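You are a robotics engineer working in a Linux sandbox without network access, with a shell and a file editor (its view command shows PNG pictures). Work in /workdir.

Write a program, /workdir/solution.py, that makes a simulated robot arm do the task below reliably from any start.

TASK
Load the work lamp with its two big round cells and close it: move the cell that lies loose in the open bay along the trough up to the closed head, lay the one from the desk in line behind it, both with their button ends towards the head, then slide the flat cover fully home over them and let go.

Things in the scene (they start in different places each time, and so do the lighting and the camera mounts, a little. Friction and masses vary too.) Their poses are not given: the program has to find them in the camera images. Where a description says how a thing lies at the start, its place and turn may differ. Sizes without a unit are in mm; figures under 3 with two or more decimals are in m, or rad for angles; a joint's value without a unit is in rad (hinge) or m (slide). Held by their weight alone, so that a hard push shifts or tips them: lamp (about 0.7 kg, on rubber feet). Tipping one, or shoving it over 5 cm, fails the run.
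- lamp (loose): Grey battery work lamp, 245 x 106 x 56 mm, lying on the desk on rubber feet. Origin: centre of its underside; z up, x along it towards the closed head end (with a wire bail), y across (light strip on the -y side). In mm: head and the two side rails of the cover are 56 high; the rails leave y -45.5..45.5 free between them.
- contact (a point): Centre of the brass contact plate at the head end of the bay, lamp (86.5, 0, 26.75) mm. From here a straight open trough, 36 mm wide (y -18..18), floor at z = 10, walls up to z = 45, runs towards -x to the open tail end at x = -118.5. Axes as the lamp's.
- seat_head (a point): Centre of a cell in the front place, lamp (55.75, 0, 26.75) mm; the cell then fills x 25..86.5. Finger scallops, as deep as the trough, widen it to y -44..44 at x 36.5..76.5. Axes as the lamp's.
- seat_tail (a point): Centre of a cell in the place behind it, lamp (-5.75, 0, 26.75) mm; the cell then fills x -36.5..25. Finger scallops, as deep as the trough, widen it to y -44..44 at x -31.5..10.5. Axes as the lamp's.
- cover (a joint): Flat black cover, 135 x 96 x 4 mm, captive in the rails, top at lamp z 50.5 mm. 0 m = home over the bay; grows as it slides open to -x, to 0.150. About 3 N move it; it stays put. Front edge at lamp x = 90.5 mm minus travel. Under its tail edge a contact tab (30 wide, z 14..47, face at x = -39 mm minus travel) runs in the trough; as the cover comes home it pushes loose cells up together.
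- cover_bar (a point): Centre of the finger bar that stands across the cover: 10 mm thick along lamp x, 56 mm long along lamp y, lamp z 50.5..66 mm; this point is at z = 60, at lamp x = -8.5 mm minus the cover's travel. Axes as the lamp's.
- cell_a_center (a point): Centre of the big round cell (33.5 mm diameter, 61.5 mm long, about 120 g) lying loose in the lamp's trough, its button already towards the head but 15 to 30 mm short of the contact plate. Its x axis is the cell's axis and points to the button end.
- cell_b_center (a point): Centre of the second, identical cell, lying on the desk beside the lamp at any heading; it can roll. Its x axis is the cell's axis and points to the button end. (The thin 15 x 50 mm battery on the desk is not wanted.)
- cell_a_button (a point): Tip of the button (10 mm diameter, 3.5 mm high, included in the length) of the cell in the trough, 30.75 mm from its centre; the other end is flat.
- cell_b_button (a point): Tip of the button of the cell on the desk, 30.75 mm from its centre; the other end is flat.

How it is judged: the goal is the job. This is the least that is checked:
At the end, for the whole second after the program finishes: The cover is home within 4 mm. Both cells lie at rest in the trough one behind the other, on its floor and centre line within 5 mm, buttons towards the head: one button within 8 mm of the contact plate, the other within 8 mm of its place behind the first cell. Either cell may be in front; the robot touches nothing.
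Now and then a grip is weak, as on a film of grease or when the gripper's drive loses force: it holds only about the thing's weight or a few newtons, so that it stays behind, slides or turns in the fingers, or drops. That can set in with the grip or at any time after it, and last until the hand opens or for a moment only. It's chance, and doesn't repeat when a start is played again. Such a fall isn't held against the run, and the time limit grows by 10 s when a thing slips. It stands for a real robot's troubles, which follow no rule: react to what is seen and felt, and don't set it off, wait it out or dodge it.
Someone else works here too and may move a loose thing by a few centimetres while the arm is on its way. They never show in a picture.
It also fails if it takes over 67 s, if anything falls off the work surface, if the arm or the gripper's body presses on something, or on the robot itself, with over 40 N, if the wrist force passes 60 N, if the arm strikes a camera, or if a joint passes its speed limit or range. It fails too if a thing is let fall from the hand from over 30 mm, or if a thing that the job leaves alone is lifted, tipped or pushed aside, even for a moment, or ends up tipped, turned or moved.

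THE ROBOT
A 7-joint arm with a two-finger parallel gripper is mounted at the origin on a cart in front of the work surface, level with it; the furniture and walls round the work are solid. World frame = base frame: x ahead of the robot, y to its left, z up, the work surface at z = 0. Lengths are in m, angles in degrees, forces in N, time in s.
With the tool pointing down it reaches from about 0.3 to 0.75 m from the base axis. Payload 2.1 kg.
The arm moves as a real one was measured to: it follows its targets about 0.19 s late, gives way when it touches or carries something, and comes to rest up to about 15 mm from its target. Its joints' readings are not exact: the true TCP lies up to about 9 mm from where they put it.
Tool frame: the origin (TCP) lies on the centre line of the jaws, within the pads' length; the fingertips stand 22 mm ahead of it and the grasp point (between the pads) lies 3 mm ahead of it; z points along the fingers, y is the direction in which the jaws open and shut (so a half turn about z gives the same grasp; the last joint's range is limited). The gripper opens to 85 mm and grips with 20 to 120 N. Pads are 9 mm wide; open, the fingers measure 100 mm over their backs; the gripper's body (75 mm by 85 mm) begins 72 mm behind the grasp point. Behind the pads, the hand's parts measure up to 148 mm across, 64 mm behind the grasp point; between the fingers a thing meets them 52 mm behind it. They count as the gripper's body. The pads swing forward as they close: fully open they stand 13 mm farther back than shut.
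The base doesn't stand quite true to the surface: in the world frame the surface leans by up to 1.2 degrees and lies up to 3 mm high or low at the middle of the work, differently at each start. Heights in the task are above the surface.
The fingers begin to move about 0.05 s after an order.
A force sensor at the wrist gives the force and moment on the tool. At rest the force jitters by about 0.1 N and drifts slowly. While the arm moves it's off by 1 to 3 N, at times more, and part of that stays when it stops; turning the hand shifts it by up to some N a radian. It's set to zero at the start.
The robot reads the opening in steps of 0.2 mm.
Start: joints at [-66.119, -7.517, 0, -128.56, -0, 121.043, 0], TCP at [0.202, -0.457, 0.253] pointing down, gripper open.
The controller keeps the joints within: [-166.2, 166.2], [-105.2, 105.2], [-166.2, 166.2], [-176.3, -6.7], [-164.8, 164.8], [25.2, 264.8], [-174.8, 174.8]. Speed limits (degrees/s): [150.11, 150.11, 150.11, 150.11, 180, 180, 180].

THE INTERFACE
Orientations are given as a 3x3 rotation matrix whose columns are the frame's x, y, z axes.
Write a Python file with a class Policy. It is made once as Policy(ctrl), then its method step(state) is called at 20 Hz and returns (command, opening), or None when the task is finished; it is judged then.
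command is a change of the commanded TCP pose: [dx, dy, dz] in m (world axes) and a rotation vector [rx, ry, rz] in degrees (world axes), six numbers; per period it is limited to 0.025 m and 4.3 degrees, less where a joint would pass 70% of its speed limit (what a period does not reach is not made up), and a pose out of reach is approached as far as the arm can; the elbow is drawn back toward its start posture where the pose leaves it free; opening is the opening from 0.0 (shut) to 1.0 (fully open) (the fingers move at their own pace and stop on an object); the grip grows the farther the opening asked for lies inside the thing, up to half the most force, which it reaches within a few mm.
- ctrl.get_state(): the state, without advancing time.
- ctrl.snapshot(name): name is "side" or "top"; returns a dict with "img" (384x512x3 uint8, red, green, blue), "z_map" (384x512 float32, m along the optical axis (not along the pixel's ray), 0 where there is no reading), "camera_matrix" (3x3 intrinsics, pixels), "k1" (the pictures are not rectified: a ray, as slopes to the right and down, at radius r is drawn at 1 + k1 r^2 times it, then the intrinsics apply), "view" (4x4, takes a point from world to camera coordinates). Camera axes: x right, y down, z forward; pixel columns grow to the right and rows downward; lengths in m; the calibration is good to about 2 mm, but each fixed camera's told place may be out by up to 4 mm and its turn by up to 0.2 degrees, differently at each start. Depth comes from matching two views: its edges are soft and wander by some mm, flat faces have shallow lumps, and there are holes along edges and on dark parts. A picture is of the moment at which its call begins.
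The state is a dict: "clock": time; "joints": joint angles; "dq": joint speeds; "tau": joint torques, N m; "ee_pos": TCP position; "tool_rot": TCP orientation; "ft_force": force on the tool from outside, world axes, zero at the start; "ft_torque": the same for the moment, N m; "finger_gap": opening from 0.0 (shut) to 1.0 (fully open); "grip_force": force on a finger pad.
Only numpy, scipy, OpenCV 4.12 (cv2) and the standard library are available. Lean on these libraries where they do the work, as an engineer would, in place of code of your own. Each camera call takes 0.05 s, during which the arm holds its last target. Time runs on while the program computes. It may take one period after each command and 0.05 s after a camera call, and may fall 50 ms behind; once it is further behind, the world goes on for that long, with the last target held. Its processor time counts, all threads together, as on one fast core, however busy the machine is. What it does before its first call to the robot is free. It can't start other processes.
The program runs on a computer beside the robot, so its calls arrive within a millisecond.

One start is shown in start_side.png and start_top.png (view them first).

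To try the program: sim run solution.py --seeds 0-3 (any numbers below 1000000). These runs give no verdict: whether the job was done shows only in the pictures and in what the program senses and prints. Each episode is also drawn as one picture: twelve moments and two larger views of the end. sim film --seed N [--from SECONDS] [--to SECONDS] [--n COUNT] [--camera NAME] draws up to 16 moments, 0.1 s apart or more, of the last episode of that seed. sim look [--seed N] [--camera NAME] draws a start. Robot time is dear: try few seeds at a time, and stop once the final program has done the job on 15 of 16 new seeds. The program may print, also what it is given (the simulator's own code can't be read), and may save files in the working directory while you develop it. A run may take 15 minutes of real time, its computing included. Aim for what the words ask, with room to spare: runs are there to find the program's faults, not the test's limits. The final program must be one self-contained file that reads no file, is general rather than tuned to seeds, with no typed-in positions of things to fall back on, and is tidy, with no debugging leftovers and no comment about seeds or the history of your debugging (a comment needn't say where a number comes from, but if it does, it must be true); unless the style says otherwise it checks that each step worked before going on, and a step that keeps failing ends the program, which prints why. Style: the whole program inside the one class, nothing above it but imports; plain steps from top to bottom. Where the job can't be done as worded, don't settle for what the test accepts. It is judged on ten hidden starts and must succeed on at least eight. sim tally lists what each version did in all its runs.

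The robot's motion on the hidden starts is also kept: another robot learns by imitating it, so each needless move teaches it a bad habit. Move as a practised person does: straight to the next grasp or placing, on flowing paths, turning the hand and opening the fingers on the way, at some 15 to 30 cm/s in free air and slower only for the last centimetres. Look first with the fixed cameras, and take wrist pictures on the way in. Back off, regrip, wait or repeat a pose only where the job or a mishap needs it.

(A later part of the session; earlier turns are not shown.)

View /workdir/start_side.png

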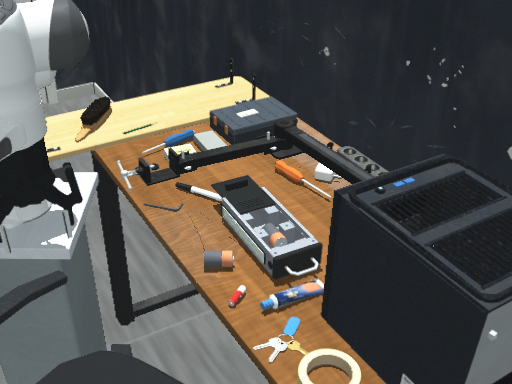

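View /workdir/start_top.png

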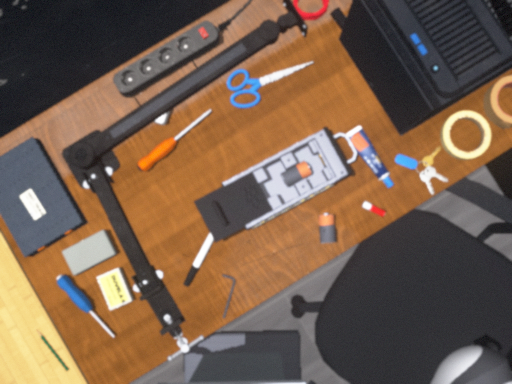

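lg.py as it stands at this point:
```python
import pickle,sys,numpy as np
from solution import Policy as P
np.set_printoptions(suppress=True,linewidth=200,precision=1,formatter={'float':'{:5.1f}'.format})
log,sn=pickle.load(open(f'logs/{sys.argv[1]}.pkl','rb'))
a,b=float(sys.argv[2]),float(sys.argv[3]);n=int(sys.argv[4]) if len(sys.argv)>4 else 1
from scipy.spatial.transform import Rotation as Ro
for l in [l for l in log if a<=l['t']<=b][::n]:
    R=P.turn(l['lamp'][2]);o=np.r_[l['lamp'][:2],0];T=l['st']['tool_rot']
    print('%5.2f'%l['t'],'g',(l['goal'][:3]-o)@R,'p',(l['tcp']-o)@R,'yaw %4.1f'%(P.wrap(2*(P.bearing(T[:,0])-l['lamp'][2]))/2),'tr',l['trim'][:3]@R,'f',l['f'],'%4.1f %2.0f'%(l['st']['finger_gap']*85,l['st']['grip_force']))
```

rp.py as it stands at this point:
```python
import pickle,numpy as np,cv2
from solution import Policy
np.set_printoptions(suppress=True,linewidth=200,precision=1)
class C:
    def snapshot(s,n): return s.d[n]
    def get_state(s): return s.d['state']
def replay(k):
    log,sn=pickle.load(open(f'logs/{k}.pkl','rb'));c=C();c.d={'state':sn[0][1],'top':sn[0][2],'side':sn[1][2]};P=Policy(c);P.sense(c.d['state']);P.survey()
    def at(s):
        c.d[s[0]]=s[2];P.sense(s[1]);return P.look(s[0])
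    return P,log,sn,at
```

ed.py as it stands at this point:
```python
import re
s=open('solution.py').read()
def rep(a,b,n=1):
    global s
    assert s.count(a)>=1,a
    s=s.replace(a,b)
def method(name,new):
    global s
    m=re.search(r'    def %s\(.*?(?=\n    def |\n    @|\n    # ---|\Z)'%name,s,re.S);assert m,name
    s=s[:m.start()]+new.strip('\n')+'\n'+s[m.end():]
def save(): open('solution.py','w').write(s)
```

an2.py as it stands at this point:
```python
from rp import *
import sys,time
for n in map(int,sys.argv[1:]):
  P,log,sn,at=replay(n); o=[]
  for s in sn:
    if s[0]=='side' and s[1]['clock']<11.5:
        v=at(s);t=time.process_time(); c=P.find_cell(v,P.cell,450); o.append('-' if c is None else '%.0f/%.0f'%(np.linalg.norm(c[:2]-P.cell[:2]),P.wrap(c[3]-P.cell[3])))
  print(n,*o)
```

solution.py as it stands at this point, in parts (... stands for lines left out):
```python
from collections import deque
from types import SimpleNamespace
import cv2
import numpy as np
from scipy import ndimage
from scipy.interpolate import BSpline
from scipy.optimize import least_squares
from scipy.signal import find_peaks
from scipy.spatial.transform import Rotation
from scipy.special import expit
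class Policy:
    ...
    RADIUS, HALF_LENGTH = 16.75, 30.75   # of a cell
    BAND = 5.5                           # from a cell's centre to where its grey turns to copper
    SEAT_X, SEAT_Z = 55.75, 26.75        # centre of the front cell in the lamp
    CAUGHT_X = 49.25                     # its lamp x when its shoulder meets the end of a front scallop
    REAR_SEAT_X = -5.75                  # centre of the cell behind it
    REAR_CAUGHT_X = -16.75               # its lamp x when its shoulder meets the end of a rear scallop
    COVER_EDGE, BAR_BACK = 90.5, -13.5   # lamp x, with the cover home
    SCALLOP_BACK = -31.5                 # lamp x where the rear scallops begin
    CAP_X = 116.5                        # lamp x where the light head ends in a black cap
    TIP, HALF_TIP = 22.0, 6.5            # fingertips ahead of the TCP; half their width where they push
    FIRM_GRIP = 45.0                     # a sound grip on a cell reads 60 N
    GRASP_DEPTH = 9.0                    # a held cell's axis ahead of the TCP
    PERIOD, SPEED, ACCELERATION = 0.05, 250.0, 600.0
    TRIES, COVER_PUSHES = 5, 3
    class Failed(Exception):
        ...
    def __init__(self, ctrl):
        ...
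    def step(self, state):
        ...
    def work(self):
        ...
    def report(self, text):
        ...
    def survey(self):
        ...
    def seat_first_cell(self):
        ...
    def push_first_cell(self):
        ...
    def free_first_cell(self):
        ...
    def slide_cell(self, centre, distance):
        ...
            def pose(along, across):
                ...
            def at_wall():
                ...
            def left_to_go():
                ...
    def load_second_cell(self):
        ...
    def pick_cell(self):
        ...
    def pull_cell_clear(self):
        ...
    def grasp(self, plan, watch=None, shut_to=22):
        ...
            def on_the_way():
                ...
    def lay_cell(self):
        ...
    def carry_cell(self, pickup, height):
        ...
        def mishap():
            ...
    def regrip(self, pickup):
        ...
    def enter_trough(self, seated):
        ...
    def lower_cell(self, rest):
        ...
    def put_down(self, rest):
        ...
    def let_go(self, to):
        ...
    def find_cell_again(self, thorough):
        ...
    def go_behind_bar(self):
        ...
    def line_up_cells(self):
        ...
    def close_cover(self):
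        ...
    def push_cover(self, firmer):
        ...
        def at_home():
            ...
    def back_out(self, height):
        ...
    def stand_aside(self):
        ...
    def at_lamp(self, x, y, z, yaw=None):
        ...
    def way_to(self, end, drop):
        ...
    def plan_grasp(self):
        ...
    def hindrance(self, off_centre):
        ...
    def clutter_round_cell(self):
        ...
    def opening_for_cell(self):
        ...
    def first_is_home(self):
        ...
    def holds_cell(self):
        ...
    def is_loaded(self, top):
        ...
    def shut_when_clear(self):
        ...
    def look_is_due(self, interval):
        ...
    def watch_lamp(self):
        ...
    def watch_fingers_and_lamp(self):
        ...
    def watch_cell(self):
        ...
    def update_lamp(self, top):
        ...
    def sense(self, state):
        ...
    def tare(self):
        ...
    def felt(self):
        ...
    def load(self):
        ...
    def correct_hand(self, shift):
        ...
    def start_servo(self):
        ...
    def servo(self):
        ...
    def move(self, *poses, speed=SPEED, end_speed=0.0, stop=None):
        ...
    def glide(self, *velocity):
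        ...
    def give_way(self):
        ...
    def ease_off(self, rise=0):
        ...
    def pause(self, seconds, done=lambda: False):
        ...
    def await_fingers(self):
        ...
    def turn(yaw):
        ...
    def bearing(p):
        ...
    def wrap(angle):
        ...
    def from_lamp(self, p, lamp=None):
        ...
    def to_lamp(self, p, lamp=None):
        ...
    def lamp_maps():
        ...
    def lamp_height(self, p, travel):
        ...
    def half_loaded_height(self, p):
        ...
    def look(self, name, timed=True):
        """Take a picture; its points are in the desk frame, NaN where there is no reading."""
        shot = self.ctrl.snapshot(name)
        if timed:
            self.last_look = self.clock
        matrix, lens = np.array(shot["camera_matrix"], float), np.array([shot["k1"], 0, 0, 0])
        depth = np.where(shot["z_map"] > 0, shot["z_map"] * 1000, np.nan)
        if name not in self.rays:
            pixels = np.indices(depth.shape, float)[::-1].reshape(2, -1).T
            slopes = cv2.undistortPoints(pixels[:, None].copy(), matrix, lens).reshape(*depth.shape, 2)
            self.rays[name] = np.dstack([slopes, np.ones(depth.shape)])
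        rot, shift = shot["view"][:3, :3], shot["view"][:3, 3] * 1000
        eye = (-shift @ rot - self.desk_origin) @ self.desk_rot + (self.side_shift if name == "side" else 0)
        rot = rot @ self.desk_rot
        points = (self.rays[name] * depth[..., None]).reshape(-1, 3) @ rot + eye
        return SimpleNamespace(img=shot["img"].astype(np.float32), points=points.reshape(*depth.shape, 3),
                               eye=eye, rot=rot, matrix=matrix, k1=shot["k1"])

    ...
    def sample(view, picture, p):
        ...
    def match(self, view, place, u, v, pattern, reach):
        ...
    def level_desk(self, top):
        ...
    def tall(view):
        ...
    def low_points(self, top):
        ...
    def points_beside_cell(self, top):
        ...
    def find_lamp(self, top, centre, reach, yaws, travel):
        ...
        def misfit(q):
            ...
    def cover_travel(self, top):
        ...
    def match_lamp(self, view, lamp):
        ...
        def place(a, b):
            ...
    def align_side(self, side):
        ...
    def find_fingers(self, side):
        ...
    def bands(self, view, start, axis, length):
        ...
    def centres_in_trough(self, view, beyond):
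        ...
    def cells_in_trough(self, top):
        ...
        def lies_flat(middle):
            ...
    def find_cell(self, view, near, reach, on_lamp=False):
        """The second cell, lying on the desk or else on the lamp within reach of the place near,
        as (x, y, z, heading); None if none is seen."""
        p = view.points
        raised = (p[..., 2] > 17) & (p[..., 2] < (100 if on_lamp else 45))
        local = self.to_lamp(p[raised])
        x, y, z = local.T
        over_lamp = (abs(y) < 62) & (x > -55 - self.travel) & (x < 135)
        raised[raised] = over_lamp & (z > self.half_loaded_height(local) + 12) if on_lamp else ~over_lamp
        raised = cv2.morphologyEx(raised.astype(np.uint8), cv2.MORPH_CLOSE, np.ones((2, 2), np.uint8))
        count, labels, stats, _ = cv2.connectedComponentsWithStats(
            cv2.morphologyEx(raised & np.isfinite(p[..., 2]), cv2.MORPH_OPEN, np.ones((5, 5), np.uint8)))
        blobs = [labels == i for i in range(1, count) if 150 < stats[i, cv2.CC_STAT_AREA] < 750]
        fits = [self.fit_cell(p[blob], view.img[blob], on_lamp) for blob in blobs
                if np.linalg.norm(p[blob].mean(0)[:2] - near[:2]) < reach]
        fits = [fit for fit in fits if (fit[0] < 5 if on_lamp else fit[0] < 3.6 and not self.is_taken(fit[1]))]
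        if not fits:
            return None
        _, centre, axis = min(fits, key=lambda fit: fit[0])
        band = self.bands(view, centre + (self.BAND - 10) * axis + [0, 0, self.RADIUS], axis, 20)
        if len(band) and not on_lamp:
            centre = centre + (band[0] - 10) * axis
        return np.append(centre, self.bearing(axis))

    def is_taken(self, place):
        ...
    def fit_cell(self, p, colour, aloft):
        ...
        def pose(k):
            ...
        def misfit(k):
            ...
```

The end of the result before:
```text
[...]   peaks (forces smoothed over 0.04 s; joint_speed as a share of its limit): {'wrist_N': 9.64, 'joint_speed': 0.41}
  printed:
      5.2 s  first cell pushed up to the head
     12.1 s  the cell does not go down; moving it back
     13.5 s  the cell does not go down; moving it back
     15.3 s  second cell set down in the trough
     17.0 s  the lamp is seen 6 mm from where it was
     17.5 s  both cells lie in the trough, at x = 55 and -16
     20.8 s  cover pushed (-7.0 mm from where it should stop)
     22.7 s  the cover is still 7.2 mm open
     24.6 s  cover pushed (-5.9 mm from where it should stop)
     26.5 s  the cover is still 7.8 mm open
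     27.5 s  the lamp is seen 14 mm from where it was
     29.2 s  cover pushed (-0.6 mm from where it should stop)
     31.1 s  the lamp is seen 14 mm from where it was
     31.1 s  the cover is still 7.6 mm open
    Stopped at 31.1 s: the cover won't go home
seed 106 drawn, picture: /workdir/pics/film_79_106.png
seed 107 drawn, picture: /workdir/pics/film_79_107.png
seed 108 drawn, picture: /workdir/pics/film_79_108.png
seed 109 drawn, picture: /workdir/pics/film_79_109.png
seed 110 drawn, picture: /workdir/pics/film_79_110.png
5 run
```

```bash
cd /workdir && cat solution.py devtail.py > dev.py; sim run dev.py --seeds 110; python lg.py 53 4.4 5.4 2; python lg.py 53 7.3 8.6 3;  python lg.py 53 10.5 15.6 2; python - <<'E'
from rp import *
P,log,sn,at=replay(53)
print(P.cell,P.lamp,P.travel)
for s in sn:
    v=at(s)
    if s[0]=='side': c=P.find_cell(v,P.cell,85); print('side',round(s[1]['clock'],1),None if c is None else (c[:3]-P.cell[:3])@P.turn(P.cell[3]))
    elif s[1]['clock']>5: print(round(s[1]['clock'],1),P.cells_in_trough(v),P.match_lamp(v,P.lamp))
tops=[s for s in sn if s[0]=='top']
ims=[tops[0]]+[s for s in tops if 15<s[1]['clock']<18.5][:1]
cv2.imwrite('t.png',cv2.resize(np.hstack([s[2]['img'][100:320,150:370] for s in ims])[...,::-1],None,fx=3,fy=3,interpolation=cv2.INTER_CUBIC))
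E
```

View /workdir/t.png

```text
seed 110: ran (29.12 s, 0.37 s of it while the program computed)
  peaks (forces smoothed over 0.04 s; joint_speed as a share of its limit): {'wrist_N': 8.13, 'joint_speed': 0.41}
  printed:
       fingers 2.5 [-7.3  4.5  1.8] [  6. -84. 146.]
       fingers 2.8 [-8.1  5.4  1. ] [-21. -29. 123.]
      5.0 s  first cell pushed up to the head
     11.8 s  the cell does not go down; moving it back
     13.3 s  the cell does not go down; moving it back
     15.0 s  second cell set down in the trough
     16.7 s  the lamp is seen 5 mm from where it was
     17.2 s  both cells lie in the trough, at x = 55 and -16
     17.2 s  the second cell lies too far back; sliding it up
     25.8 s  cover pushed (+0.5 mm from where it should stop)
     27.7 s  done: both cells are in, and the cover is seen 0.0 mm from home
    log 53 lamp [568.3 -89.6 -65.1] travel 139 A 55.0 cell [ 441. -149.   17.  156.] hs [-7.7  5.2  1.2]
seed 110 drawn, picture: /workdir/pics/film_80_110.png
1 run
 4.42 g [ 13.0   2.0  53.0] p [  9.2   1.7  53.7] yaw  0.3 tr [  1.5   1.7  -0.4] f [ -0.4   0.2   0.9]  9.1  0
 4.52 g [ 15.0   2.0  53.0] p [ 12.1   1.9  53.5] yaw  0.6 tr [  1.0   1.7  -0.5] f [ -0.9   0.0   0.8]  9.1  0
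 4.62 g [ 17.0   2.0  53.0] p [ 14.4   1.8  53.3] yaw  0.7 tr [  0.4   1.8  -0.6] f [ -0.5   0.2   1.4]  9.1  0
 4.72 g [ 19.0   2.0  53.0] p [ 16.3   1.9  53.2] yaw  0.8 tr [ -0.1   1.9  -0.6] f [ -0.6   0.3   0.9]  9.1  0
 4.82 g [ 21.0   2.0  53.0] p [ 17.9   2.3  53.0] yaw  0.8 tr [ -0.4   1.7  -0.6] f [ -0.6   0.9   0.8]  9.1  0
 4.92 g [ 23.0   2.0  53.0] p [ 18.7   2.7  52.8] yaw  0.7 tr [ -0.4   1.5  -0.5] f [ -2.2  -0.8   2.8]  9.1  1
 5.07 g [ 12.6   2.8  60.9] p [ 18.6   2.7  52.8] yaw  0.7 tr [  0.9   1.4  -0.5] f [ -2.7  -0.4   1.9]  9.1  2
 5.17 g [ 10.2   2.8  74.1] p [ 18.1   3.0  52.8] yaw  0.6 tr [  2.2   1.1  -0.3] f [  0.1   0.1  -0.2]  9.1  0
 5.27 g [  9.5   2.8  91.4] p [ 16.8   4.1  55.2] yaw  0.4 tr [  1.9   0.6   0.9] f [  0.5   0.9  -1.1]  9.1  0
 7.32 g [  0.1 -140.8  25.8] p [ -0.4 -143.1  29.0] yaw 41.8 tr [  1.7   1.8   0.4] f [ -0.5   0.8  -0.6] 62.0  0
 7.47 g [  0.1 -140.8  25.8] p [  0.2 -142.0  24.1] yaw 41.8 tr [  1.6   2.3   1.1] f [ -0.5   0.9  -1.4] 56.1  0
 7.62 g [  0.1 -140.8  25.8] p [  1.9 -139.8  25.0] yaw 41.9 tr [  0.5   1.6   0.9] f [  0.1  -0.4  -0.2] 33.7  1
 7.77 g [  0.1 -140.8  25.8] p [  2.6 -138.7  25.8] yaw 41.9 tr [ -0.7   0.5   0.6] f [ -0.2   0.7  -1.7] 30.0 60
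 7.97 g [  0.1 -140.8  42.2] p [  2.5 -138.8  25.6] yaw 42.0 tr [ -1.8  -0.3   0.9] f [ -0.4   0.9   1.0] 30.0 61
 8.12 g [  0.1 -140.8  68.3] p [  3.0 -138.4  28.3] yaw 41.9 tr [ -2.9  -1.2   2.6] f [ -0.4   0.8  -2.6] 30.0 60
 8.32 g [  0.1 -140.8  90.3] p [  2.7 -139.9  54.8] yaw 41.6 tr [ -3.5  -1.4   4.8] f [ -0.3   1.3  -1.9] 30.0 60
 8.47 g [ -0.1 -137.8  98.1] p [  3.0 -139.8  82.3] yaw 41.5 tr [ -4.5  -1.7   4.8] f [ -2.0  -0.3  -1.4] 30.0 60
10.52 g [-10.6  -2.2  98.0] p [-13.0 -10.9 105.0] yaw -16.4 tr [  1.5   2.4   3.0] f [ -3.2  -2.1  -2.0] 30.0 60
10.67 g [-10.8  -0.0  91.6] p [-13.3  -1.0 100.0] yaw -9.7 tr [  2.0   1.7   3.0] f [ -3.2  -0.9  -1.4] 30.0 60
10.77 g [-10.8  -0.0  86.6] p [-13.1   2.1  95.3] yaw -3.3 tr [  2.5   0.8   3.5] f [  0.7   0.1  -0.1] 30.0 60
10.87 g [-10.8  -0.0  84.6] p [-12.9   2.4  90.3] yaw -1.1 tr [  3.0   0.3   4.4] f [  0.2  -0.6   0.3] 30.0 60
10.97 g [-10.8  -0.0  81.1] p [-13.3   1.5  85.7] yaw  0.0 tr [  3.7   0.4   5.2] f [  0.1   0.1   0.3] 30.0 60
11.07 g [-10.8  -0.0  76.1] p [-13.2   0.8  83.1] yaw  0.8 tr [  4.5   0.3   5.6] f [  0.1   0.1   0.4] 30.0 60
11.17 g [-10.8  -0.0  71.1] p [-12.4   0.0  81.1] yaw  1.1 tr [  4.9   0.3   5.4] f [  0.2  -0.1   0.7] 30.0 60
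11.27 g [-10.8  -0.0  66.1] p [-11.9  -1.2  78.2] yaw  1.3 tr [  5.2   0.7   4.9] f [ -0.0  -0.1   0.6] 30.0 60
11.37 g [-10.8  -0.0  61.1] p [-11.4  -1.7  74.2] yaw  1.5 tr [  5.4   1.2   4.3] f [ -0.4  -0.3   0.6] 30.0 60
11.47 g [-10.8  -0.0  56.1] p [-11.1  -1.7  69.0] yaw  1.6 tr [  5.5   1.6   4.0] f [  0.3  -0.4   0.7] 30.0 60
11.57 g [-10.8  -0.0  51.1] p [-10.7  -0.6  63.7] yaw  1.7 tr [  5.4   1.6   3.9] f [  0.3   1.2   1.3] 30.0 60
11.67 g [-10.8  -0.0  46.8] p [-10.5   1.5  59.2] yaw  1.8 tr [  5.3   0.8   3.3] f [  0.7   0.8   1.1] 30.0 60
11.77 g [-10.3   1.7  56.2] p [-10.3   1.7  55.1] yaw  1.9 tr [  5.1   0.2   2.5] f [ -0.2  -0.4   5.1] 30.0 60
11.87 g [-10.8   0.6  58.5] p [-10.2   1.6  54.1] yaw  2.0 tr [  5.0   0.0   0.7] f [  0.5   0.2   0.8] 30.0 59
11.97 g [-13.3   0.0  61.1] p [-10.3   1.6  54.0] yaw  2.0 tr [  4.9  -0.0   0.5] f [  0.2   0.3   2.4] 30.0 59
12.07 g [-14.2  -0.0  61.2] p [-10.3   1.7  54.1] yaw  1.8 tr [  4.7  -0.3   2.0] f [  0.7   0.0   0.6] 30.0 59
12.17 g [-14.2  -0.0  61.2] p [-10.5   1.7  54.1] yaw  1.5 tr [  4.0  -1.0   4.3] f [  1.1  -0.1  -0.0] 30.0 59
12.27 g [-14.2  -0.0  61.2] p [-10.8   1.6  54.2] yaw  1.1 tr [  2.9  -1.4   6.3] f [  1.3   0.5  -1.0] 30.0 59
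12.37 g [-14.2  -0.0  61.2] p [-11.1   1.5  54.5] yaw  0.8 tr [  2.0  -1.7   8.0] f [  1.2   0.9  -2.1] 30.0 59
12.47 g [-14.2  -0.0  61.2] p [-11.4   1.4  55.5] yaw  0.5 tr [  1.2  -1.9   9.3] f [  1.0   0.6  -1.5] 30.0 59
12.57 g [-14.2  -0.0  61.2] p [-11.9   1.5  57.5] yaw  0.3 tr [  0.6  -2.3   9.9] f [  0.7   0.3   0.1] 30.0 60
12.67 g [-14.2  -0.0  61.2] p [-12.5   1.4  60.0] yaw -0.1 tr [  0.2  -2.7   9.7] f [  0.2   0.1   0.0] 30.0 60
12.77 g [-14.2  -0.0  56.2] p [-13.3   0.9  62.0] yaw -0.3 tr [  0.0  -2.8   9.0] f [ -0.1  -0.0   0.1] 30.0 60
12.87 g [-14.2  -0.0  51.2] p [-13.8   0.1  62.6] yaw -0.3 tr [ -0.0  -2.6   8.4] f [ -0.1   0.5   0.8] 30.0 60
12.97 g [-14.2  -0.0  46.8] p [-13.9  -0.0  62.3] yaw -0.3 tr [ -0.1  -2.5   6.8] f [  0.4   1.0   1.2] 30.0 60
13.07 g [-14.2  -0.0  43.7] p [-14.1   0.4  61.1] yaw -0.3 tr [ -0.2  -2.7   4.2] f [  0.3   1.4   2.4] 30.0 60
13.17 g [-14.3   1.3  58.8] p [-14.3   1.3  57.9] yaw -0.2 tr [ -0.1  -3.0   1.5] f [  0.3   0.2   4.9] 30.0 60
13.27 g [-14.5   1.1  56.7] p [-14.4   1.3  55.2] yaw -0.2 tr [ -0.0  -3.5  -1.1] f [  0.1   0.3   6.1] 30.0 59
13.37 g [-16.8   0.1  61.9] p [-14.4   1.3  55.2] yaw -0.2 tr [  0.0  -3.6  -3.0] f [  0.2   0.7   0.6] 30.0 59
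13.47 g [-18.4  -0.0  62.2] p [-14.5   1.2  55.1] yaw -0.2 tr [ -0.0  -3.7  -2.1] f [  0.8   1.3   1.2] 30.0 59
13.57 g [-18.4  -0.0  62.2] p [-14.7   1.1  55.1] yaw -0.1 tr [ -0.5  -4.0   0.1] f [  1.5   2.0   0.5] 30.0 59
13.67 g [-18.4  -0.0  62.2] p [-14.9   0.9  55.2] yaw -0.1 tr [ -1.4  -4.3   2.3] f [  1.6   1.8  -0.2] 30.0 59
13.77 g [-18.4  -0.0  62.2] p [-15.2   0.6  55.4] yaw -0.1 tr [ -2.5  -4.3   4.1] f [  1.5   1.8  -0.9] 30.0 59
13.87 g [-18.4  -0.0  62.2] p [-15.6   0.6  56.2] yaw -0.1 tr [ -3.3  -4.4   5.5] f [  0.7   1.7  -0.4] 30.0 60
13.97 g [-18.4  -0.0  62.2] p [-16.5   0.7  57.7] yaw -0.1 tr [ -3.7  -4.5   6.4] f [  0.2   0.8   0.6] 30.0 60
14.07 g [-18.4  -0.0  62.2] p [-17.8   0.4  59.4] yaw -0.2 tr [ -3.7  -4.6   6.8] f [  0.1   0.9   0.2] 30.0 60
14.17 g [-18.4  -0.0  59.7] p [-18.8  -0.1  60.9] yaw -0.3 tr [ -3.4  -4.4   6.9] f [ -0.1  -0.2  -0.1] 30.0 60
14.27 g [-18.4  -0.0  54.7] p [-19.3  -0.6  62.0] yaw -0.4 tr [ -3.2  -4.1   6.8] f [ -0.1  -0.3   0.1] 30.0 60
14.37 g [-18.4  -0.0  49.7] p [-19.4  -0.8  61.9] yaw -0.4 tr [ -3.0  -3.9   6.2] f [ -0.0   0.3   0.5] 30.0 60
14.47 g [-18.4  -0.0  45.8] p [-19.6  -1.0  61.3] yaw -0.5 tr [ -2.7  -3.6   4.4] f [  0.7   1.3   2.1] 30.0 60
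14.57 g [-18.4   0.3  43.0] p [-20.0  -0.9  60.0] yaw -0.5 tr [ -2.1  -3.6   1.6] f [  0.3   2.1   3.0] 30.0 60
14.67 g [-18.4   0.6  40.9] p [-20.7  -0.3  57.4] yaw -0.4 tr [ -1.4  -3.6  -1.3] f [ -1.4  -0.2   0.7] 30.0 60
14.77 g [-18.4   0.6  39.3] p [-21.7  -1.7  50.8] yaw -0.6 tr [ -0.3  -2.7  -2.6] f [ -0.0   1.3   0.7] 30.0 61
14.87 g [-18.4   0.6  37.7] p [-21.6  -1.6  44.1] yaw -0.6 tr [  0.5  -2.2  -2.3] f [ -0.2   1.2   0.4] 30.0 61
14.97 g [-18.4   0.6  36.1] p [-21.5  -1.5  38.6] yaw -0.6 tr [  1.3  -1.7  -1.3] f [ -1.4   0.9   0.4] 30.0 61
15.07 g [-21.4  -1.4  36.6] p [-21.2  -1.0  36.6] yaw -0.6 tr [  2.1  -1.4  -0.7] f [ -3.4  -2.5   3.8] 30.0 61
15.17 g [-21.4  -1.4  38.1] p [-20.8  -1.7  35.8] yaw -0.4 tr [  2.7  -0.9  -1.0] f [ -0.7  -1.3   1.2] 43.3  0
15.27 g [-21.4  -1.4  45.6] p [-19.2  -2.8  35.7] yaw -0.4 tr [  1.9  -0.1  -1.0] f [ -0.4  -1.5   1.1] 49.9  0
15.37 g [-21.4  -1.4  59.1] p [-18.1  -3.4  35.8] yaw -0.3 tr [  0.6   0.5  -0.2] f [ -0.1  -1.7   1.0] 49.9  0
15.47 g [-21.4  -1.4  77.8] p [-17.3  -2.2  38.9] yaw -0.2 tr [ -0.5   0.5   1.3] f [  0.1  -1.8   0.5] 49.9  0
15.57 g [-21.4  -1.4  93.5] p [-16.9  -0.1  49.0] yaw -0.1 tr [ -1.3   0.1   2.5] f [ -0.8  -1.2   0.0] 49.9  0
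[ 440.6 -149.    16.8  156.2] [568.3 -89.6 -65.1] 139.0
side 0.3 [ 1.2 -0.3  0. ]
side 2.5 [1.2 0.1 0. ]
side 2.8 [1.6 2.  0. ]
side 5.0 [1.4 1.8 0. ]
side 5.4 [1.3 1.6 0. ]
side 5.7 [1.4 0.9 0. ]
side 6.0 [1.3 0.1 0. ]
side 6.3 [1.2 0.4 0. ]
7.8 [np.float64(54.0)] [-0.4  0.9]
8.2 [np.float64(54.5)] [-0.4  0.9]
8.6 [np.float64(54.5)] [-0.4  0.9]
9.0 [np.float64(54.5)] [-0.4  0.9]
9.4 [] [-1.3  0.5]
9.8 [] [-1.3  0.5]
10.2 [] [-0.9 -0.4]
10.6 [] [0.9 0.4]
16.7 [np.float64(-17.5), np.float64(53.0)] [-0.8  1.8]
17.2 [np.float64(-17.5), np.float64(53.0)] [-1.7  1.4]
22.4 [np.float64(-9.5), np.float64(53.0)] [-1.7  1.4]
27.7 [] None
```

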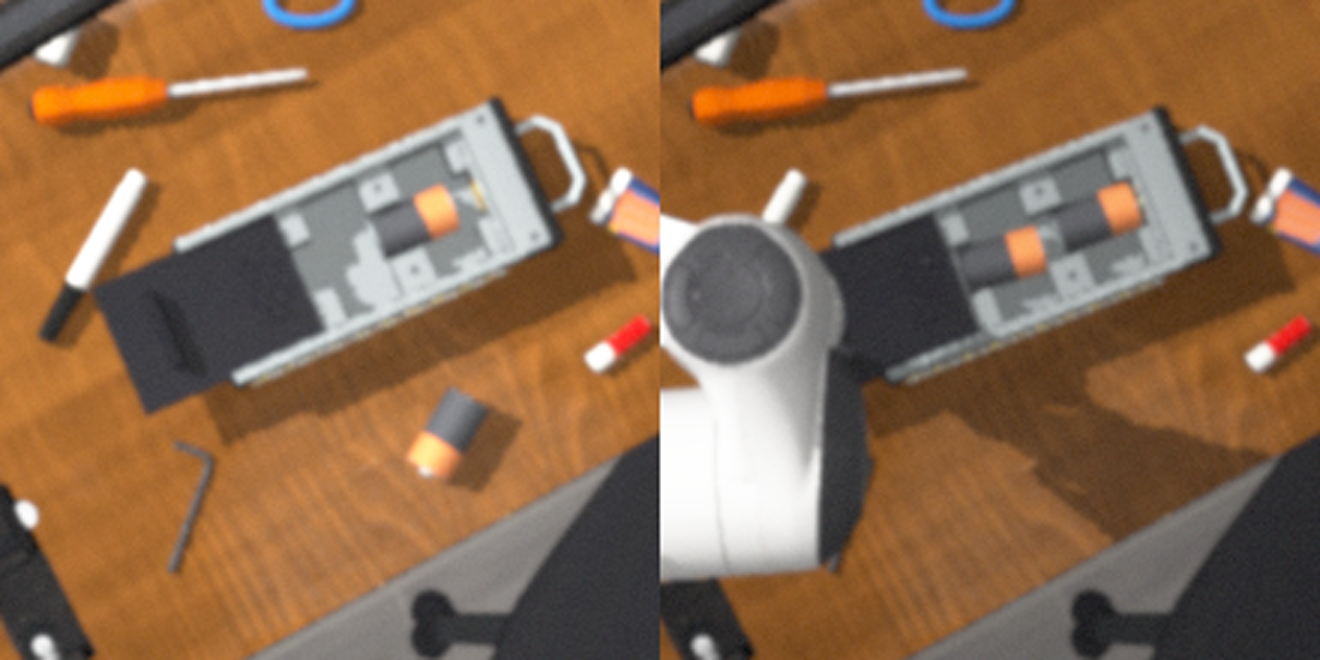

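```bash
cd /workdir && cat > an3.py <<'E'
from rp import *
import sys
for n in map(int,sys.argv[1:]):
  P,log,sn,at=replay(n); sc=[]
  om=P.match
  def m(*a):
      r=om(*a); sc.append(r[1]); return r
  P.match=m
  o=[];o2=[]
  for s in sn:
    if s[0]=='top':
        v=at(s); l,_,seen,mis=P.find_lamp(v,P.lamp[:2],16,[P.lamp[2]],P.travel)
        if seen<.5 or mis>9: continue
        o.append(l[2]-P.lamp[2]); sc.clear(); ys=np.arange(-2.5,2.6,.25)
        for y in ys: P.match_lamp(v,P.lamp+[0,0,y])
        k=np.argmax(sc); w=abs(ys-ys[k])<1.3; c=np.polyfit(ys[w],np.array(sc)[w],2); o2.append(-c[1]/2/c[0])
  print(n,'depth ',np.array(o));print(n,'colour',np.array(o2))
E
python an3.py 53 31 33 35 36 37 39 40 47 51
```

```text
53 depth  [ 0.1  0.2  0.3  0.3  0.2  0.1  0.2  0.1  0.3  0.2  0.1  0.3  0.  -2.5 -2.3 -2.1]
53 colour [ 1.   1.   1.   1.   1.1  1.1  1.2  1.   1.   1.   1.   0.9  1.4 -1.5 -1.5 -1.4]
31 depth  [ 0.  -0.6 -0.4 -0.3 -0.6 -0.3 -0.2 -0.5 -0.6 -0.2 -0.3 -0.8]
31 colour [-0.4 -0.4 -0.4 -0.3 -0.4 -0.4 -0.5 -0.3 -0.3 -0.3 -0.2 -0.3]
33 depth  [-0.   0.3  0.3  0.2  0.2  0.   0.8  0.1  0.3 -0.1  0.  -0.5 -0. ]
33 colour [0.5 0.5 0.5 0.5 0.5 0.5 0.4 0.5 0.5 0.6 0.4 0.6 0.1]
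35 depth  [ 0.1  0.2 -0.1 -0.2 -0.5  0.1  0.1 -0.2  0.  -0.1 -0.1 -0.4]
35 colour [-0.1 -0.1 -0.1 -0.1 -0.1  0.1  0.4  0.3  0.7  0.8  0.8  0.4]
36 depth  [-0.1 -0.2 -0.1 -0.3 -0.1 -0.1 -0.9  0.2  0.1  0.2 -0.8 -1.1]
36 colour [-0.2 -0.2 -0.2 -0.2 -0.2 -0.2  0.3 -0.1 -0.1 -0.1  0.4 -0.1]
37 depth  [ 0.1  0.2  0.2 -0.4 -0.  -0.   0.2  0.3 -0.4 -0.2  0.2 -0.2  0.5  0.   0.7]
37 colour [1.3 1.4 1.3 1.4 1.3 1.3 1.3 1.9 1.4 1.4 1.4 1.7 1.8 0.9 0.9]
39 depth  [ 0.  -0.3 -0.2  0.  -0.  -0.1  0.   0.2  0.2 -0.4  0.3 -1. ]
39 colour [0.1 0.1 0.1 0.1 0.1 0.1 0.4 0.1 0.1 0.3 0.5 0.3]
40 depth  [-0.  -0.1  0.5  0.3  0.4  0.6  0.1  0.   0.5  0.5  0.2  0.5  0.5  0.4  0.2]
40 colour [0.8 0.8 0.8 0.7 0.7 0.7 0.7 1.4 0.7 0.7 0.7 0.8 1.2 1.1 0.6]
47 depth  [-0.1  0.2 -0.1 -0.1 -0.1 -0.1 -0.1  0.1  0.1 -0.2 -0.4 -0.4  0.2 -0.4 -0.9]
47 colour [0.2 0.2 0.2 0.5 0.7 0.5 0.4 0.6 0.6 0.6 0.5 0.2 0.2 0.2 0.3]
51 depth  [-0.  -0.4 -0.4 -0.1  0.1 -0.5 -0.2 -0.2  0.2 -0.1 -0.2 -0.1 -0.4 -0.9 -1.4 -0.8 -0.8]
51 colour [0.4 0.4 0.4 0.4 0.5 0.5 0.2 0.5 0.5 0.5 0.4 0.2 0.6 0.6 0.6 0.6 0. ]
```

```bash
cd /workdir && python - <<'E'
import pickle,numpy as np
from solution import Policy as P
for n,a,b in ((53,9.0,13.2),(48,24.5,27.6),(35,9.0,11.6)):
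    log,sn=pickle.load(open(f'logs/{n}.pkl','rb'))
    for l in [l for l in log if a<=l['t']<=b][::2]:
        T=l['st']['tool_rot'];y0=l['goal'][3]
        print('%5.2f z %5.1f goal %7.1f sent %5.1f model %5.1f trim %5.1f real %5.1f'%(l['t'],l['tcp'][2],y0,l['sent'][3]-y0,l['model'][3]-y0,l['trim'][3],P.wrap(P.bearing(T[:,0])-y0)), np.round(l['st']['dq'],0)[[0,2,4,6]])
    print()
E
```

```text
 9.07 z 108.4 goal    17.7 sent  -3.3 model -17.4 trim  -0.6 real -21.8 [  4.   2.  -0. -65.]
 9.17 z 110.2 goal    24.6 sent  -1.8 model -16.5 trim  -0.4 real -19.1 [  2.   3.  -0. -46.]
 9.27 z 111.2 goal    31.4 sent  -0.2 model -17.3 trim  -0.1 real -19.9 [  2.   4.   0. -63.]
 9.37 z 111.7 goal    38.3 sent   0.0 model -17.7 trim   0.0 real -19.3 [  1.   5.  -0. -72.]
 9.52 z 111.7 goal    48.6 sent  -1.9 model -16.4 trim   0.1 real -18.2 [  1.   5.   0. -59.]
 9.62 z 111.4 goal    55.4 sent  -0.3 model -16.6 trim   0.4 real -19.3 [  1.   4.   0. -58.]
 9.72 z 111.2 goal    62.3 sent   0.5 model -17.1 trim   0.5 real -19.2 [  0.   5.  -0. -70.]
 9.87 z 111.1 goal    72.6 sent  -2.1 model -16.2 trim   0.6 real -21.7 [  0.   5.   0. -73.]
 9.97 z 110.8 goal    79.5 sent  -0.5 model -15.6 trim   0.8 real -18.4 [  0.   4.  -0. -49.]
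10.07 z 110.4 goal    86.3 sent   1.0 model -16.3 trim   1.0 real -19.0 [  0.   5.  -0. -65.]
10.17 z 109.8 goal    93.2 sent   1.0 model -16.6 trim   1.0 real -18.4 [  0.   5.  -0. -72.]
10.32 z 108.5 goal   103.4 sent  -0.8 model -15.1 trim   1.1 real -17.4 [  0.   5.   0. -59.]
10.42 z 107.1 goal   108.9 sent   1.3 model -14.1 trim   1.3 real -17.4 [  0.   4.  -0. -58.]
10.52 z 105.0 goal   112.8 sent   1.4 model -11.8 trim   1.4 real -14.3 [  0.   5.  -3. -66.]
10.67 z 100.0 goal   114.9 sent   1.5 model  -4.0 trim   1.5 real  -9.7 [  0.   4.  -4. -53.]
10.77 z  95.3 goal   114.9 sent   1.9 model   0.6 trim   1.9 real  -3.3 [  0.   1.  -3. -25.]
10.87 z  90.3 goal   114.9 sent   2.3 model   2.8 trim   2.3 real  -1.1 [  0.   0.  -2. -14.]
10.97 z  85.7 goal   114.9 sent   2.6 model   3.1 trim   2.6 real   0.0 [-0.  0. -3. -7.]
11.07 z  83.1 goal   114.9 sent   2.5 model   2.8 trim   2.5 real   0.8 [ 0. -1. -3. -4.]
11.17 z  81.1 goal   114.9 sent   2.3 model   2.5 trim   2.3 real   1.1 [ 3. -4. -3. -0.]
11.27 z  78.2 goal   114.9 sent   2.0 model   2.4 trim   2.0 real   1.3 [ 5. -6. -2.  0.]
11.37 z  74.2 goal   114.9 sent   1.7 model   2.3 trim   1.7 real   1.5 [ 6. -6. -1. -0.]
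11.47 z  69.0 goal   114.9 sent   1.5 model   2.1 trim   1.5 real   1.6 [ 6. -6. -1.  0.]
11.57 z  63.7 goal   114.9 sent   1.2 model   1.8 trim   1.2 real   1.7 [ 6. -5. -0. -0.]
11.67 z  59.2 goal   114.9 sent   0.9 model   1.5 trim   0.9 real   1.8 [ 6. -5. -0.  1.]
11.77 z  55.1 goal   114.9 sent   0.5 model   1.2 trim   0.5 real   1.9 [ 5. -5. -2. -0.]
11.87 z  54.1 goal   114.9 sent   0.1 model   0.9 trim   0.1 real   2.0 [ 3. -3.  0.  0.]
11.97 z  54.0 goal   114.9 sent  -0.3 model   0.6 trim  -0.3 real   2.0 [ 3. -3.  0.  1.]
12.07 z  54.1 goal   114.9 sent  -0.6 model   0.2 trim  -0.6 real   1.8 [ 3. -3.  0.  4.]
12.17 z  54.1 goal   114.9 sent  -0.9 model  -0.1 trim  -0.9 real   1.5 [ 4. -3.  0.  4.]
12.27 z  54.2 goal   114.9 sent  -1.1 model  -0.5 trim  -1.1 real   1.1 [ 3. -3.  0.  5.]
12.37 z  54.5 goal   114.9 sent  -1.2 model  -0.8 trim  -1.2 real   0.8 [ 3. -2.  0.  4.]
12.47 z  55.5 goal   114.9 sent  -1.3 model  -1.1 trim  -1.3 real   0.5 [ 3. -2. -0.  3.]
12.57 z  57.5 goal   114.9 sent  -1.4 model  -1.2 trim  -1.4 real   0.3 [ 3. -2.  0.  4.]
12.67 z  60.0 goal   114.9 sent  -1.4 model  -1.3 trim  -1.4 real  -0.1 [ 2. -2. -0.  4.]
12.77 z  62.0 goal   114.9 sent  -1.3 model  -1.4 trim  -1.3 real  -0.3 [ 2. -1. -0.  2.]
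12.87 z  62.6 goal   114.9 sent  -1.2 model  -1.4 trim  -1.2 real  -0.3 [ 2. -2.  0. -0.]
12.97 z  62.3 goal   114.9 sent  -1.2 model  -1.3 trim  -1.2 real  -0.3 [ 2. -2. -0. -0.]
13.07 z  61.1 goal   114.9 sent  -1.1 model  -1.3 trim  -1.1 real  -0.3 [ 2. -1.  0. -0.]
13.17 z  57.9 goal   114.9 sent  -1.1 model  -1.2 trim  -1.1 real  -0.2 [ 2. -1. -0. -0.]

24.54 z  92.0 goal    29.4 sent  -0.2 model  -5.3 trim  -0.2 real  -5.4 [-0. -1. -1. -0.]
24.64 z 102.2 goal    35.0 sent  -0.1 model -10.2 trim  -0.1 real -10.3 [ -0.   0.  -2. -15.]
24.79 z 107.8 goal    45.7 sent  -2.4 model -16.4 trim  -0.1 real -16.2 [  0.   1.  -0. -36.]
24.89 z 107.7 goal    52.8 sent  -1.1 model -18.8 trim  -0.0 real -19.5 [ -2.   3.  -2. -50.]
24.99 z 107.2 goal    59.9 sent   0.0 model -19.6 trim   0.0 real -20.3 [ -6.   8.  -2. -68.]
25.14 z 107.4 goal    70.6 sent  -2.9 model -18.0 trim   0.1 real -23.5 [ -9.  10.  -2. -76.]
25.24 z 107.7 goal    77.8 sent  -1.6 model -16.8 trim   0.3 real -20.1 [ -7.   6.  -1. -54.]
25.34 z 108.0 goal    84.9 sent  -0.3 model -17.4 trim   0.6 real -20.9 [ -8.   8.  -2. -70.]
25.44 z 108.1 goal    92.0 sent   0.8 model -17.9 trim   0.8 real -20.4 [ -8.   9.  -2. -77.]
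25.59 z 108.4 goal   100.3 sent   0.9 model -14.3 trim   0.9 real -16.7 [ -7.   8.  -1. -69.]
25.69 z 108.5 goal   103.4 sent   1.1 model -10.3 trim   1.1 real -13.7 [ -6.   6.  -4. -63.]
25.79 z 106.9 goal   104.3 sent   1.3 model  -4.9 trim   1.3 real  -8.2 [ -4.   5.  -2. -53.]
25.89 z 102.4 goal   104.3 sent   1.6 model   0.0 trim   1.6 real  -3.8 [ -0.   0.  -2. -31.]
25.99 z  96.1 goal   104.3 sent   2.1 model   2.6 trim   2.1 real  -1.5 [ -0.   0.  -2. -15.]
26.09 z  89.6 goal   104.3 sent   2.5 model   3.0 trim   2.5 real  -0.3 [ 0.  0. -2. -8.]
26.19 z  83.5 goal   104.3 sent   2.5 model   2.7 trim   2.5 real   0.5 [ 0. -0. -1. -5.]
26.29 z  79.4 goal   104.3 sent   2.2 model   2.4 trim   2.2 real   1.0 [ 0.  0. -0. -3.]
26.39 z  77.2 goal   104.3 sent   2.0 model   2.3 trim   2.0 real   1.1 [ 2. -1. -0. -0.]
26.49 z  75.8 goal   104.3 sent   1.8 model   2.3 trim   1.8 real   1.2 [ 4. -3. -0. -0.]
26.59 z  73.3 goal   104.3 sent   1.5 model   2.1 trim   1.5 real   1.2 [ 4. -4.  0.  0.]
26.69 z  68.9 goal   104.3 sent   1.3 model   1.9 trim   1.3 real   1.2 [ 4. -4.  0.  0.]
26.79 z  63.4 goal   104.3 sent   1.1 model   1.6 trim   1.1 real   1.2 [ 4. -4. -0.  0.]
26.89 z  57.6 goal   104.3 sent   0.9 model   1.4 trim   0.9 real   1.2 [ 4. -4.  0.  0.]
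26.99 z  52.3 goal   104.3 sent   0.7 model   1.2 trim   0.7 real   1.2 [ 3. -3.  0. -0.]
27.09 z  47.8 goal   104.3 sent   0.4 model   0.9 trim   0.4 real   1.3 [ 3. -3.  0.  0.]
27.19 z  44.5 goal   104.3 sent   0.2 model   0.7 trim   0.2 real   1.2 [ 3. -3.  0.  1.]
27.29 z  42.5 goal   104.3 sent  -0.0 model   0.5 trim  -0.0 real   1.1 [ 3. -3. -0.  2.]
27.39 z  42.1 goal   104.3 sent  -0.2 model   0.3 trim  -0.2 real   0.9 [ 3. -2.  0.  2.]
27.49 z  42.1 goal   104.3 sent  -0.3 model   0.0 trim  -0.3 real   0.7 [ 2. -2.  0.  2.]
27.59 z  41.5 goal   104.3 sent  -0.4 model  -0.1 trim  -0.4 real   0.6 [ 2. -2.  0.  1.]

 9.02 z 106.2 goal   -22.2 sent   0.8 model  10.2 trim  -0.3 real  11.4 [ 5. -1.  3. 16.]
 9.12 z 108.4 goal   -27.5 sent  -0.3 model  12.7 trim  -0.3 real  13.4 [10. -1.  1. 37.]
 9.22 z 110.1 goal   -32.9 sent  -0.4 model  13.8 trim  -0.4 real  14.3 [17. -2. -0. 68.]
 9.32 z 112.3 goal   -38.2 sent  -0.4 model  13.2 trim  -0.4 real  14.4 [20. -2.  1. 69.]
 9.47 z 114.0 goal   -46.2 sent  -0.5 model  11.7 trim  -0.5 real  14.5 [18. -3.  0. 59.]
 9.57 z 113.3 goal   -50.7 sent  -0.8 model  11.2 trim  -0.8 real  14.5 [16. -4.  3. 66.]
 9.67 z 111.4 goal   -53.8 sent  -0.9 model   9.1 trim  -0.9 real  11.7 [18. -5.  2. 67.]
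 9.82 z 105.0 goal   -55.2 sent  -1.1 model   2.9 trim  -1.1 real   8.1 [15. -4.  2. 53.]
 9.92 z  98.0 goal   -55.2 sent  -1.5 model  -0.6 trim  -1.5 real   3.3 [ 8. -2.  1. 25.]
10.02 z  90.8 goal   -55.2 sent  -2.0 model  -2.1 trim  -2.0 real   1.7 [ 3. -2.  1. 13.]
10.12 z  85.3 goal   -55.2 sent  -2.3 model  -2.3 trim  -2.3 real   0.7 [ 0. -1.  1.  7.]
10.22 z  81.8 goal   -55.2 sent  -2.3 model  -2.2 trim  -2.3 real  -0.1 [ 0. -1.  0.  4.]
10.32 z  79.2 goal   -55.2 sent  -2.1 model  -2.2 trim  -2.1 real  -0.5 [ 0. -1.  0.  3.]
10.42 z  76.5 goal   -55.2 sent  -2.0 model  -2.2 trim  -2.0 real  -0.7 [ 0. -0. -0.  1.]
10.52 z  72.9 goal   -55.2 sent  -1.9 model  -2.2 trim  -1.9 real  -0.7 [ 0. -0.  0. -0.]
10.62 z  68.3 goal   -55.2 sent  -1.8 model  -2.1 trim  -1.8 real  -0.6 [ 0.  0.  0. -0.]
10.72 z  62.7 goal   -55.2 sent  -1.7 model  -1.9 trim  -1.7 real  -0.6 [0. 0. 0. 0.]
10.82 z  56.8 goal   -55.2 sent  -1.6 model  -1.8 trim  -1.6 real  -0.6 [-0. -0.  0.  0.]
10.92 z  51.1 goal   -55.2 sent  -1.4 model  -1.7 trim  -1.4 real  -0.6 [-0.  0.  0.  0.]
11.02 z  46.6 goal   -55.2 sent  -1.3 model  -1.6 trim  -1.3 real  -0.6 [-0. -0. -0. -0.]
11.12 z  43.7 goal   -55.2 sent  -1.2 model  -1.5 trim  -1.2 real  -0.6 [ 0.  0. -0.  0.]
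11.22 z  42.1 goal   -55.2 sent  -1.1 model  -1.4 trim  -1.1 real  -0.6 [ 0.  0.  0. -0.]
11.32 z  41.2 goal   -55.2 sent  -1.0 model  -1.3 trim  -1.0 real  -0.6 [-0.  0.  0. -0.]
11.42 z  40.2 goal   -55.2 sent  -0.9 model  -1.1 trim  -0.9 real  -0.6 [ 0.  0.  0. -0.]
11.52 z  38.7 goal   -55.2 sent  -0.7 model  -1.0 trim  -0.7 real  -0.6 [ 0.  0. -0. -0.]
```

```bash
cd /workdir && cat > yawfit.py <<'E'
import pickle,numpy as np
from collections import deque
from scipy.optimize import least_squares
from solution import Policy as P
D=[]
for n,a,b in ((53,5.5,14),(48,22,27.6),(35,5.5,11.6),(33,5.5,11.6),(37,5.5,12.4)):
    log,_=pickle.load(open(f'logs/{n}.pkl','rb')); L=[l for l in log if a<=l['t']<=b]
    D.append((np.array([l['t'] for l in L]),np.array([l['sent'][3] for l in L]),np.array([l['goal'][3]+P.wrap(P.bearing(l['st']['tool_rot'][:,0])-l['goal'][3]) for l in L]),np.array([l['goal'][3] for l in L])))
def adv(x,v,u,q,dt=.005):
    k,c,f=q[:3]; v=(v+dt*k*(u-x))/(1+dt*c); v=np.sign(v)*max(abs(v)-dt*k*f,0); return x+dt*v,v
def sim(q,t,u,x0):
    T=np.arange(t[0],t[-1],.005);U=np.interp(T-q[3],t,u);x,v=x0,0;o=[]
    for w in U: x,v=adv(x,v,w,q);o.append(x)
    return np.interp(t,T,o)
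r=least_squares(lambda q:np.concatenate([sim(q,t,u,y[0])-y for t,u,y,g in D]),[100,18,.8,.08],loss='soft_l1',x_scale=[30,5,.3,.02],diff_step=1e-2);q=r.x;print(q,r.fun.std())
def loop(damp,gain,slow,ramp):
    g=np.r_[np.clip(np.arange(60)*3.4,0,ramp),[ramp]*10];k0=np.argmax(g>=ramp)
    m=mr=tr=x=v=0;Q=deque([0]*3,maxlen=3);hist=[0]*200;out=[]
    for i,goal in enumerate(g):
        for _ in range(5): mr+=(85*(Q[0]-m)-damp*mr)*.01; m+=mr*.01
        Q.append(Q[-1]); tr=np.clip(tr+gain/(1+(mr/slow)**2)*(m-x-tr),-3,3); Q[-1]=goal+tr; last=hist[-1]
        for j in range(10):
            hist.append(goal+tr); x,v=adv(x,v,hist[-1-int((q[3]-.025)/.005)],q)
        out.append(x-ramp)
    return np.round([out[k0+j] for j in (8,12,16,20,24,28)],1)
for damp in (9,12,14,16):
  for gain,slow in ((.15,43),(.15,8),(.25,8)):
    print(damp,gain,slow,loop(damp,gain,slow,130),loop(damp,gain,slow,30))
E
python yawfit.py
```

```bash
cd /workdir && python - <<'E'
from ed import *
rep("""eye=eye, rot=rot, matrix=matrix, k1=shot["k1"])""","""rays=self.rays[name], eye=eye, rot=rot, matrix=matrix, k1=shot["k1"])""")
rep("""        band = self.bands(view, centre + (self.BAND - 10) * axis + [0, 0, self.RADIUS], axis, 20)
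        if len(band) and not on_lamp:
            centre = centre + (band[0] - 10) * axis
        return np.append(centre, self.bearing(axis))
""","""        cell = np.append(centre, self.bearing(axis))
        return cell if on_lamp else self.trace_cell(view, cell)

    def trace_cell(self, view, cell):
        \"\"\"Refine the pose of a cell on the desk by the outline of its grey part, which is sharper than depth.\"\"\"
        def outside(rays, x, y, heading):
            \"\"\"How far each ray passes outside the grey part.\"\"\"
            frame = self.turn(heading)
            eye, (along, *radial) = (view.eye - [x, y, self.RADIUS]) @ frame, (rays @ frame).T
            slant = np.hypot(*radial)
            miss, nearest = np.cross(eye[1:], np.transpose(radial)) / slant, -(eye[1:] @ radial) / slant
            chord = np.sqrt(np.maximum(self.RADIUS ** 2 - miss ** 2, 0))
            enters, leaves = (eye[0] + along / slant * (nearest + side * chord) for side in (-1, 1))
            return np.maximum.reduce([abs(miss) - self.RADIUS, enters - self.BAND,
                                      -self.HALF_LENGTH - np.maximum(enters, leaves)])

        towards = view.rot @ (cell[:3] - view.eye)
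        window = np.linalg.norm(view.rays[..., :2] - towards[:2] / towards[2], axis=2) < 50 / towards[2]
        rays, colour = view.rays[window] @ view.rot, view.img[window]
        near = outside(rays, *cell[[0, 1, 3]]) < 9
        rays, colour = rays[near], colour[near]
        warmth = np.clip((colour[:, 0] - colour[:, 2]) / (colour.sum(1) + 10) / 0.2, 0, 1)
        x, y, heading = least_squares(lambda k: expit(outside(rays, *k) / 0.7) - warmth, cell[[0, 1, 3]],
                                      loss="soft_l1", f_scale=0.3, ftol=1e-4, max_nfev=15).x
        return np.array([x, y, self.RADIUS, heading])
""")
save()
E
cat > an2.py <<'E'
from rp import *
import sys,time
for n in map(int,sys.argv[1:]):
  P,log,sn,at=replay(n); o=[];o2=[]
  for s in sn:
    if s[1]['clock']<6.3:
        v=at(s);t=time.process_time(); c=P.find_cell(v,P.cell,85);t=time.process_time()-t
        if c is not None:
            d=(c[:3]-P.cell[:3])@P.turn(P.cell[3]); (o if s[0]=='top' else o2).append([d[0],d[1],P.wrap(c[3]-P.cell[3])])
  d=(log[0]['cell'][:3]-P.cell[:3])@P.turn(P.cell[3])
  print(n,'hd %4.0f'%P.cell[3],'old',np.r_[d[:2],P.wrap(log[0]['cell'][3]-P.cell[3])],'top',np.mean(o,0),np.std(o,0),'side',np.mean(o2,0),np.std(o2,0),'%.0f ms'%(t*1e3))
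E
python an2.py 53 29 30 31 32 33 34 35 36 41 42 43 44 47 49 51 52 2>&1 | grep -v -i warn
```

```text
[1.99497606e+02 3.06872056e+01 8.29969290e-01 1.07901776e-01] 0.6713937625267298
9 0.15 43 [1.3 1.8 1.8 1.8 1.7 1.2] [-0.9  0.7  0.9  0.9  0.9  0.9]
9 0.15 8 [-1.   0.   0.2  0.2  0.2  0.2] [-1.3 -0.2  0.1  0.1  0.1  0.1]
9 0.25 8 [-0.8  0.5  0.6  0.6  0.6  0.6] [-1.3  0.2  0.5  0.5  0.5  0.5]
12 0.15 43 [-0.7  0.2  0.4  0.4  0.4  0.4] [-1.5 -0.3  0.1  0.2  0.2  0.2]
12 0.15 8 [-1.2 -0.4 -0.   0.   0.   0. ] [-1.4 -0.6 -0.1  0.   0.   0. ]
12 0.25 8 [-1.2 -0.2  0.2  0.2  0.2  0.2] [-1.4 -0.4  0.2  0.2  0.2  0.2]
14 0.15 43 [-1.9 -1.  -0.4 -0.2 -0.1 -0.1] [-1.8 -0.9 -0.4 -0.2 -0.1 -0. ]
14 0.15 8 [-1.4 -0.8 -0.4 -0.2 -0.1 -0. ] [-1.4 -0.9 -0.4 -0.2 -0.1 -0. ]
14 0.25 8 [-1.5 -0.7 -0.2 -0.  -0.   0. ] [-1.5 -0.8 -0.2 -0.  -0.   0. ]
16 0.15 43 [-3.2 -2.1 -1.3 -0.8 -0.5 -0.3] [-2.2 -1.5 -0.9 -0.5 -0.3 -0.2]
16 0.15 8 [-1.5 -1.1 -0.7 -0.4 -0.3 -0.2] [-1.5 -1.1 -0.7 -0.4 -0.2 -0.2]
16 0.25 8 [-1.7 -1.2 -0.6 -0.3 -0.2 -0.1] [-1.5 -1.1 -0.6 -0.3 -0.1 -0.1]
```

```text
53 hd  152 old [-1.2 -2.5  4. ] top [-0.2 -0.1 -0.8] [0.1 0.1 0.4] side [1.  0.6 1.7] [0. 0. 0.] 66 ms
29 hd -148 old [-0.5 -0.3  3.8] top [-0.1  0.1  0.3] [0.1 0.1 0.7] side [ 1.2 -1.4  1.3] [0.2 0.2 0.6] 65 ms
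30 hd -160 old [-0.9  0.5  1.6] top [-0.1 -0.  -0.1] [0.1 0.2 0.1] side [ 0.5 -1.7 -0.2] [0.1 0.  0.3] 79 ms
31 hd  -88 old [-1.4  0.1 -0.2] top [-0.3  0.3  0.2] [0.6 0.6 0.8] side [ 0.9 -0.4  0.8] [0.1 0.1 0.2] 77 ms
32 hd  152 old [-0.8  0.2  0.8] top [-0.  -0.6 -0.3] [0.1 1.6 0.5] side [ 1.6 -0.5 -1.6] [0.  0.1 0.1] 76 ms
33 hd  -23 old [-0.2  0.3  0.3] top [-0.2 -0.1  0.2] [0.4 0.2 0.5] side [ 2.1 -0.6 -0.1] [0. 0. 0.] 79 ms
34 hd  -47 old [-1.1 -1.   0. ] top [-0.1 -0.2 -0.1] [0.1 0.3 0.2] side [ 2.   1.1 -1.9] [0.  0.1 0.1] 81 ms
35 hd   -6 old [-0.8 -0.8 -4.2] top [-0.2 -0.2 -0.4] [0.2 0.2 0.6] side [-0.9  1.6  0.1] [0. 0. 0.] 79 ms
36 hd  -70 old [-0.5 -0.5 -2.7] top [-0.  -0.1 -0. ] [0.1 0.  0. ] side [ 3.4 -0.7 -1.4] [0.2 0.1 0.2] 67 ms
41 hd  177 old [-0.9 -4.1  1.1] top [-0.1  0.3  0.9] [0.1 0.4 0.9] side [ 0.4 -0.2 -0.2] [0.1 0.2 0.3] 66 ms
42 hd  154 old [-0.3 -1.5 -0.7] top [ 0.  0. -0.] [0. 0. 0.] side [ 3.  -0.9  1.8] [0.1 0.2 0.5] 78 ms
43 hd   61 old [-0.6 -1.1  3. ] top [-0.  0. -0.] [0.  0.1 0.2] side [ 0.1  1.  -0.1] [0.2 0.2 0.2] 64 ms
44 hd -105 old [0.2 3.4 1.5] top [-0. -0. -0.] [0. 0. 0.] side [ 0.6 -1.1  0.4] [0.2 0.1 0.3] 77 ms
47 hd -130 old [-0.1  0.8 -2.1] top [0.  0.1 0.3] [0.1 0.2 0.3] side [2.8 1.2 0.4] [0.  0.1 0.1] 79 ms
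49 hd   88 old [-0.7 -3.7  0. ] top [-0.   0.3  0.9] [0.1 0.3 1.1] side [1.9 0.1 1.3] [0.1 0.1 0.2] 67 ms
51 hd  139 old [ 0.1  0.9 -7.6] top [0.1 0.2 0.4] [0.1 0.2 0.5] side [0.6 0.7 2. ] [0.  0.  0.2] 67 ms
52 hd  -69 old [-1.3  2.  -2.3] top [-0.   0.   0.2] [0.  0.  0.5] side [ 1. -0. -0.] [0.1 0.1 0.2] 66 ms
```

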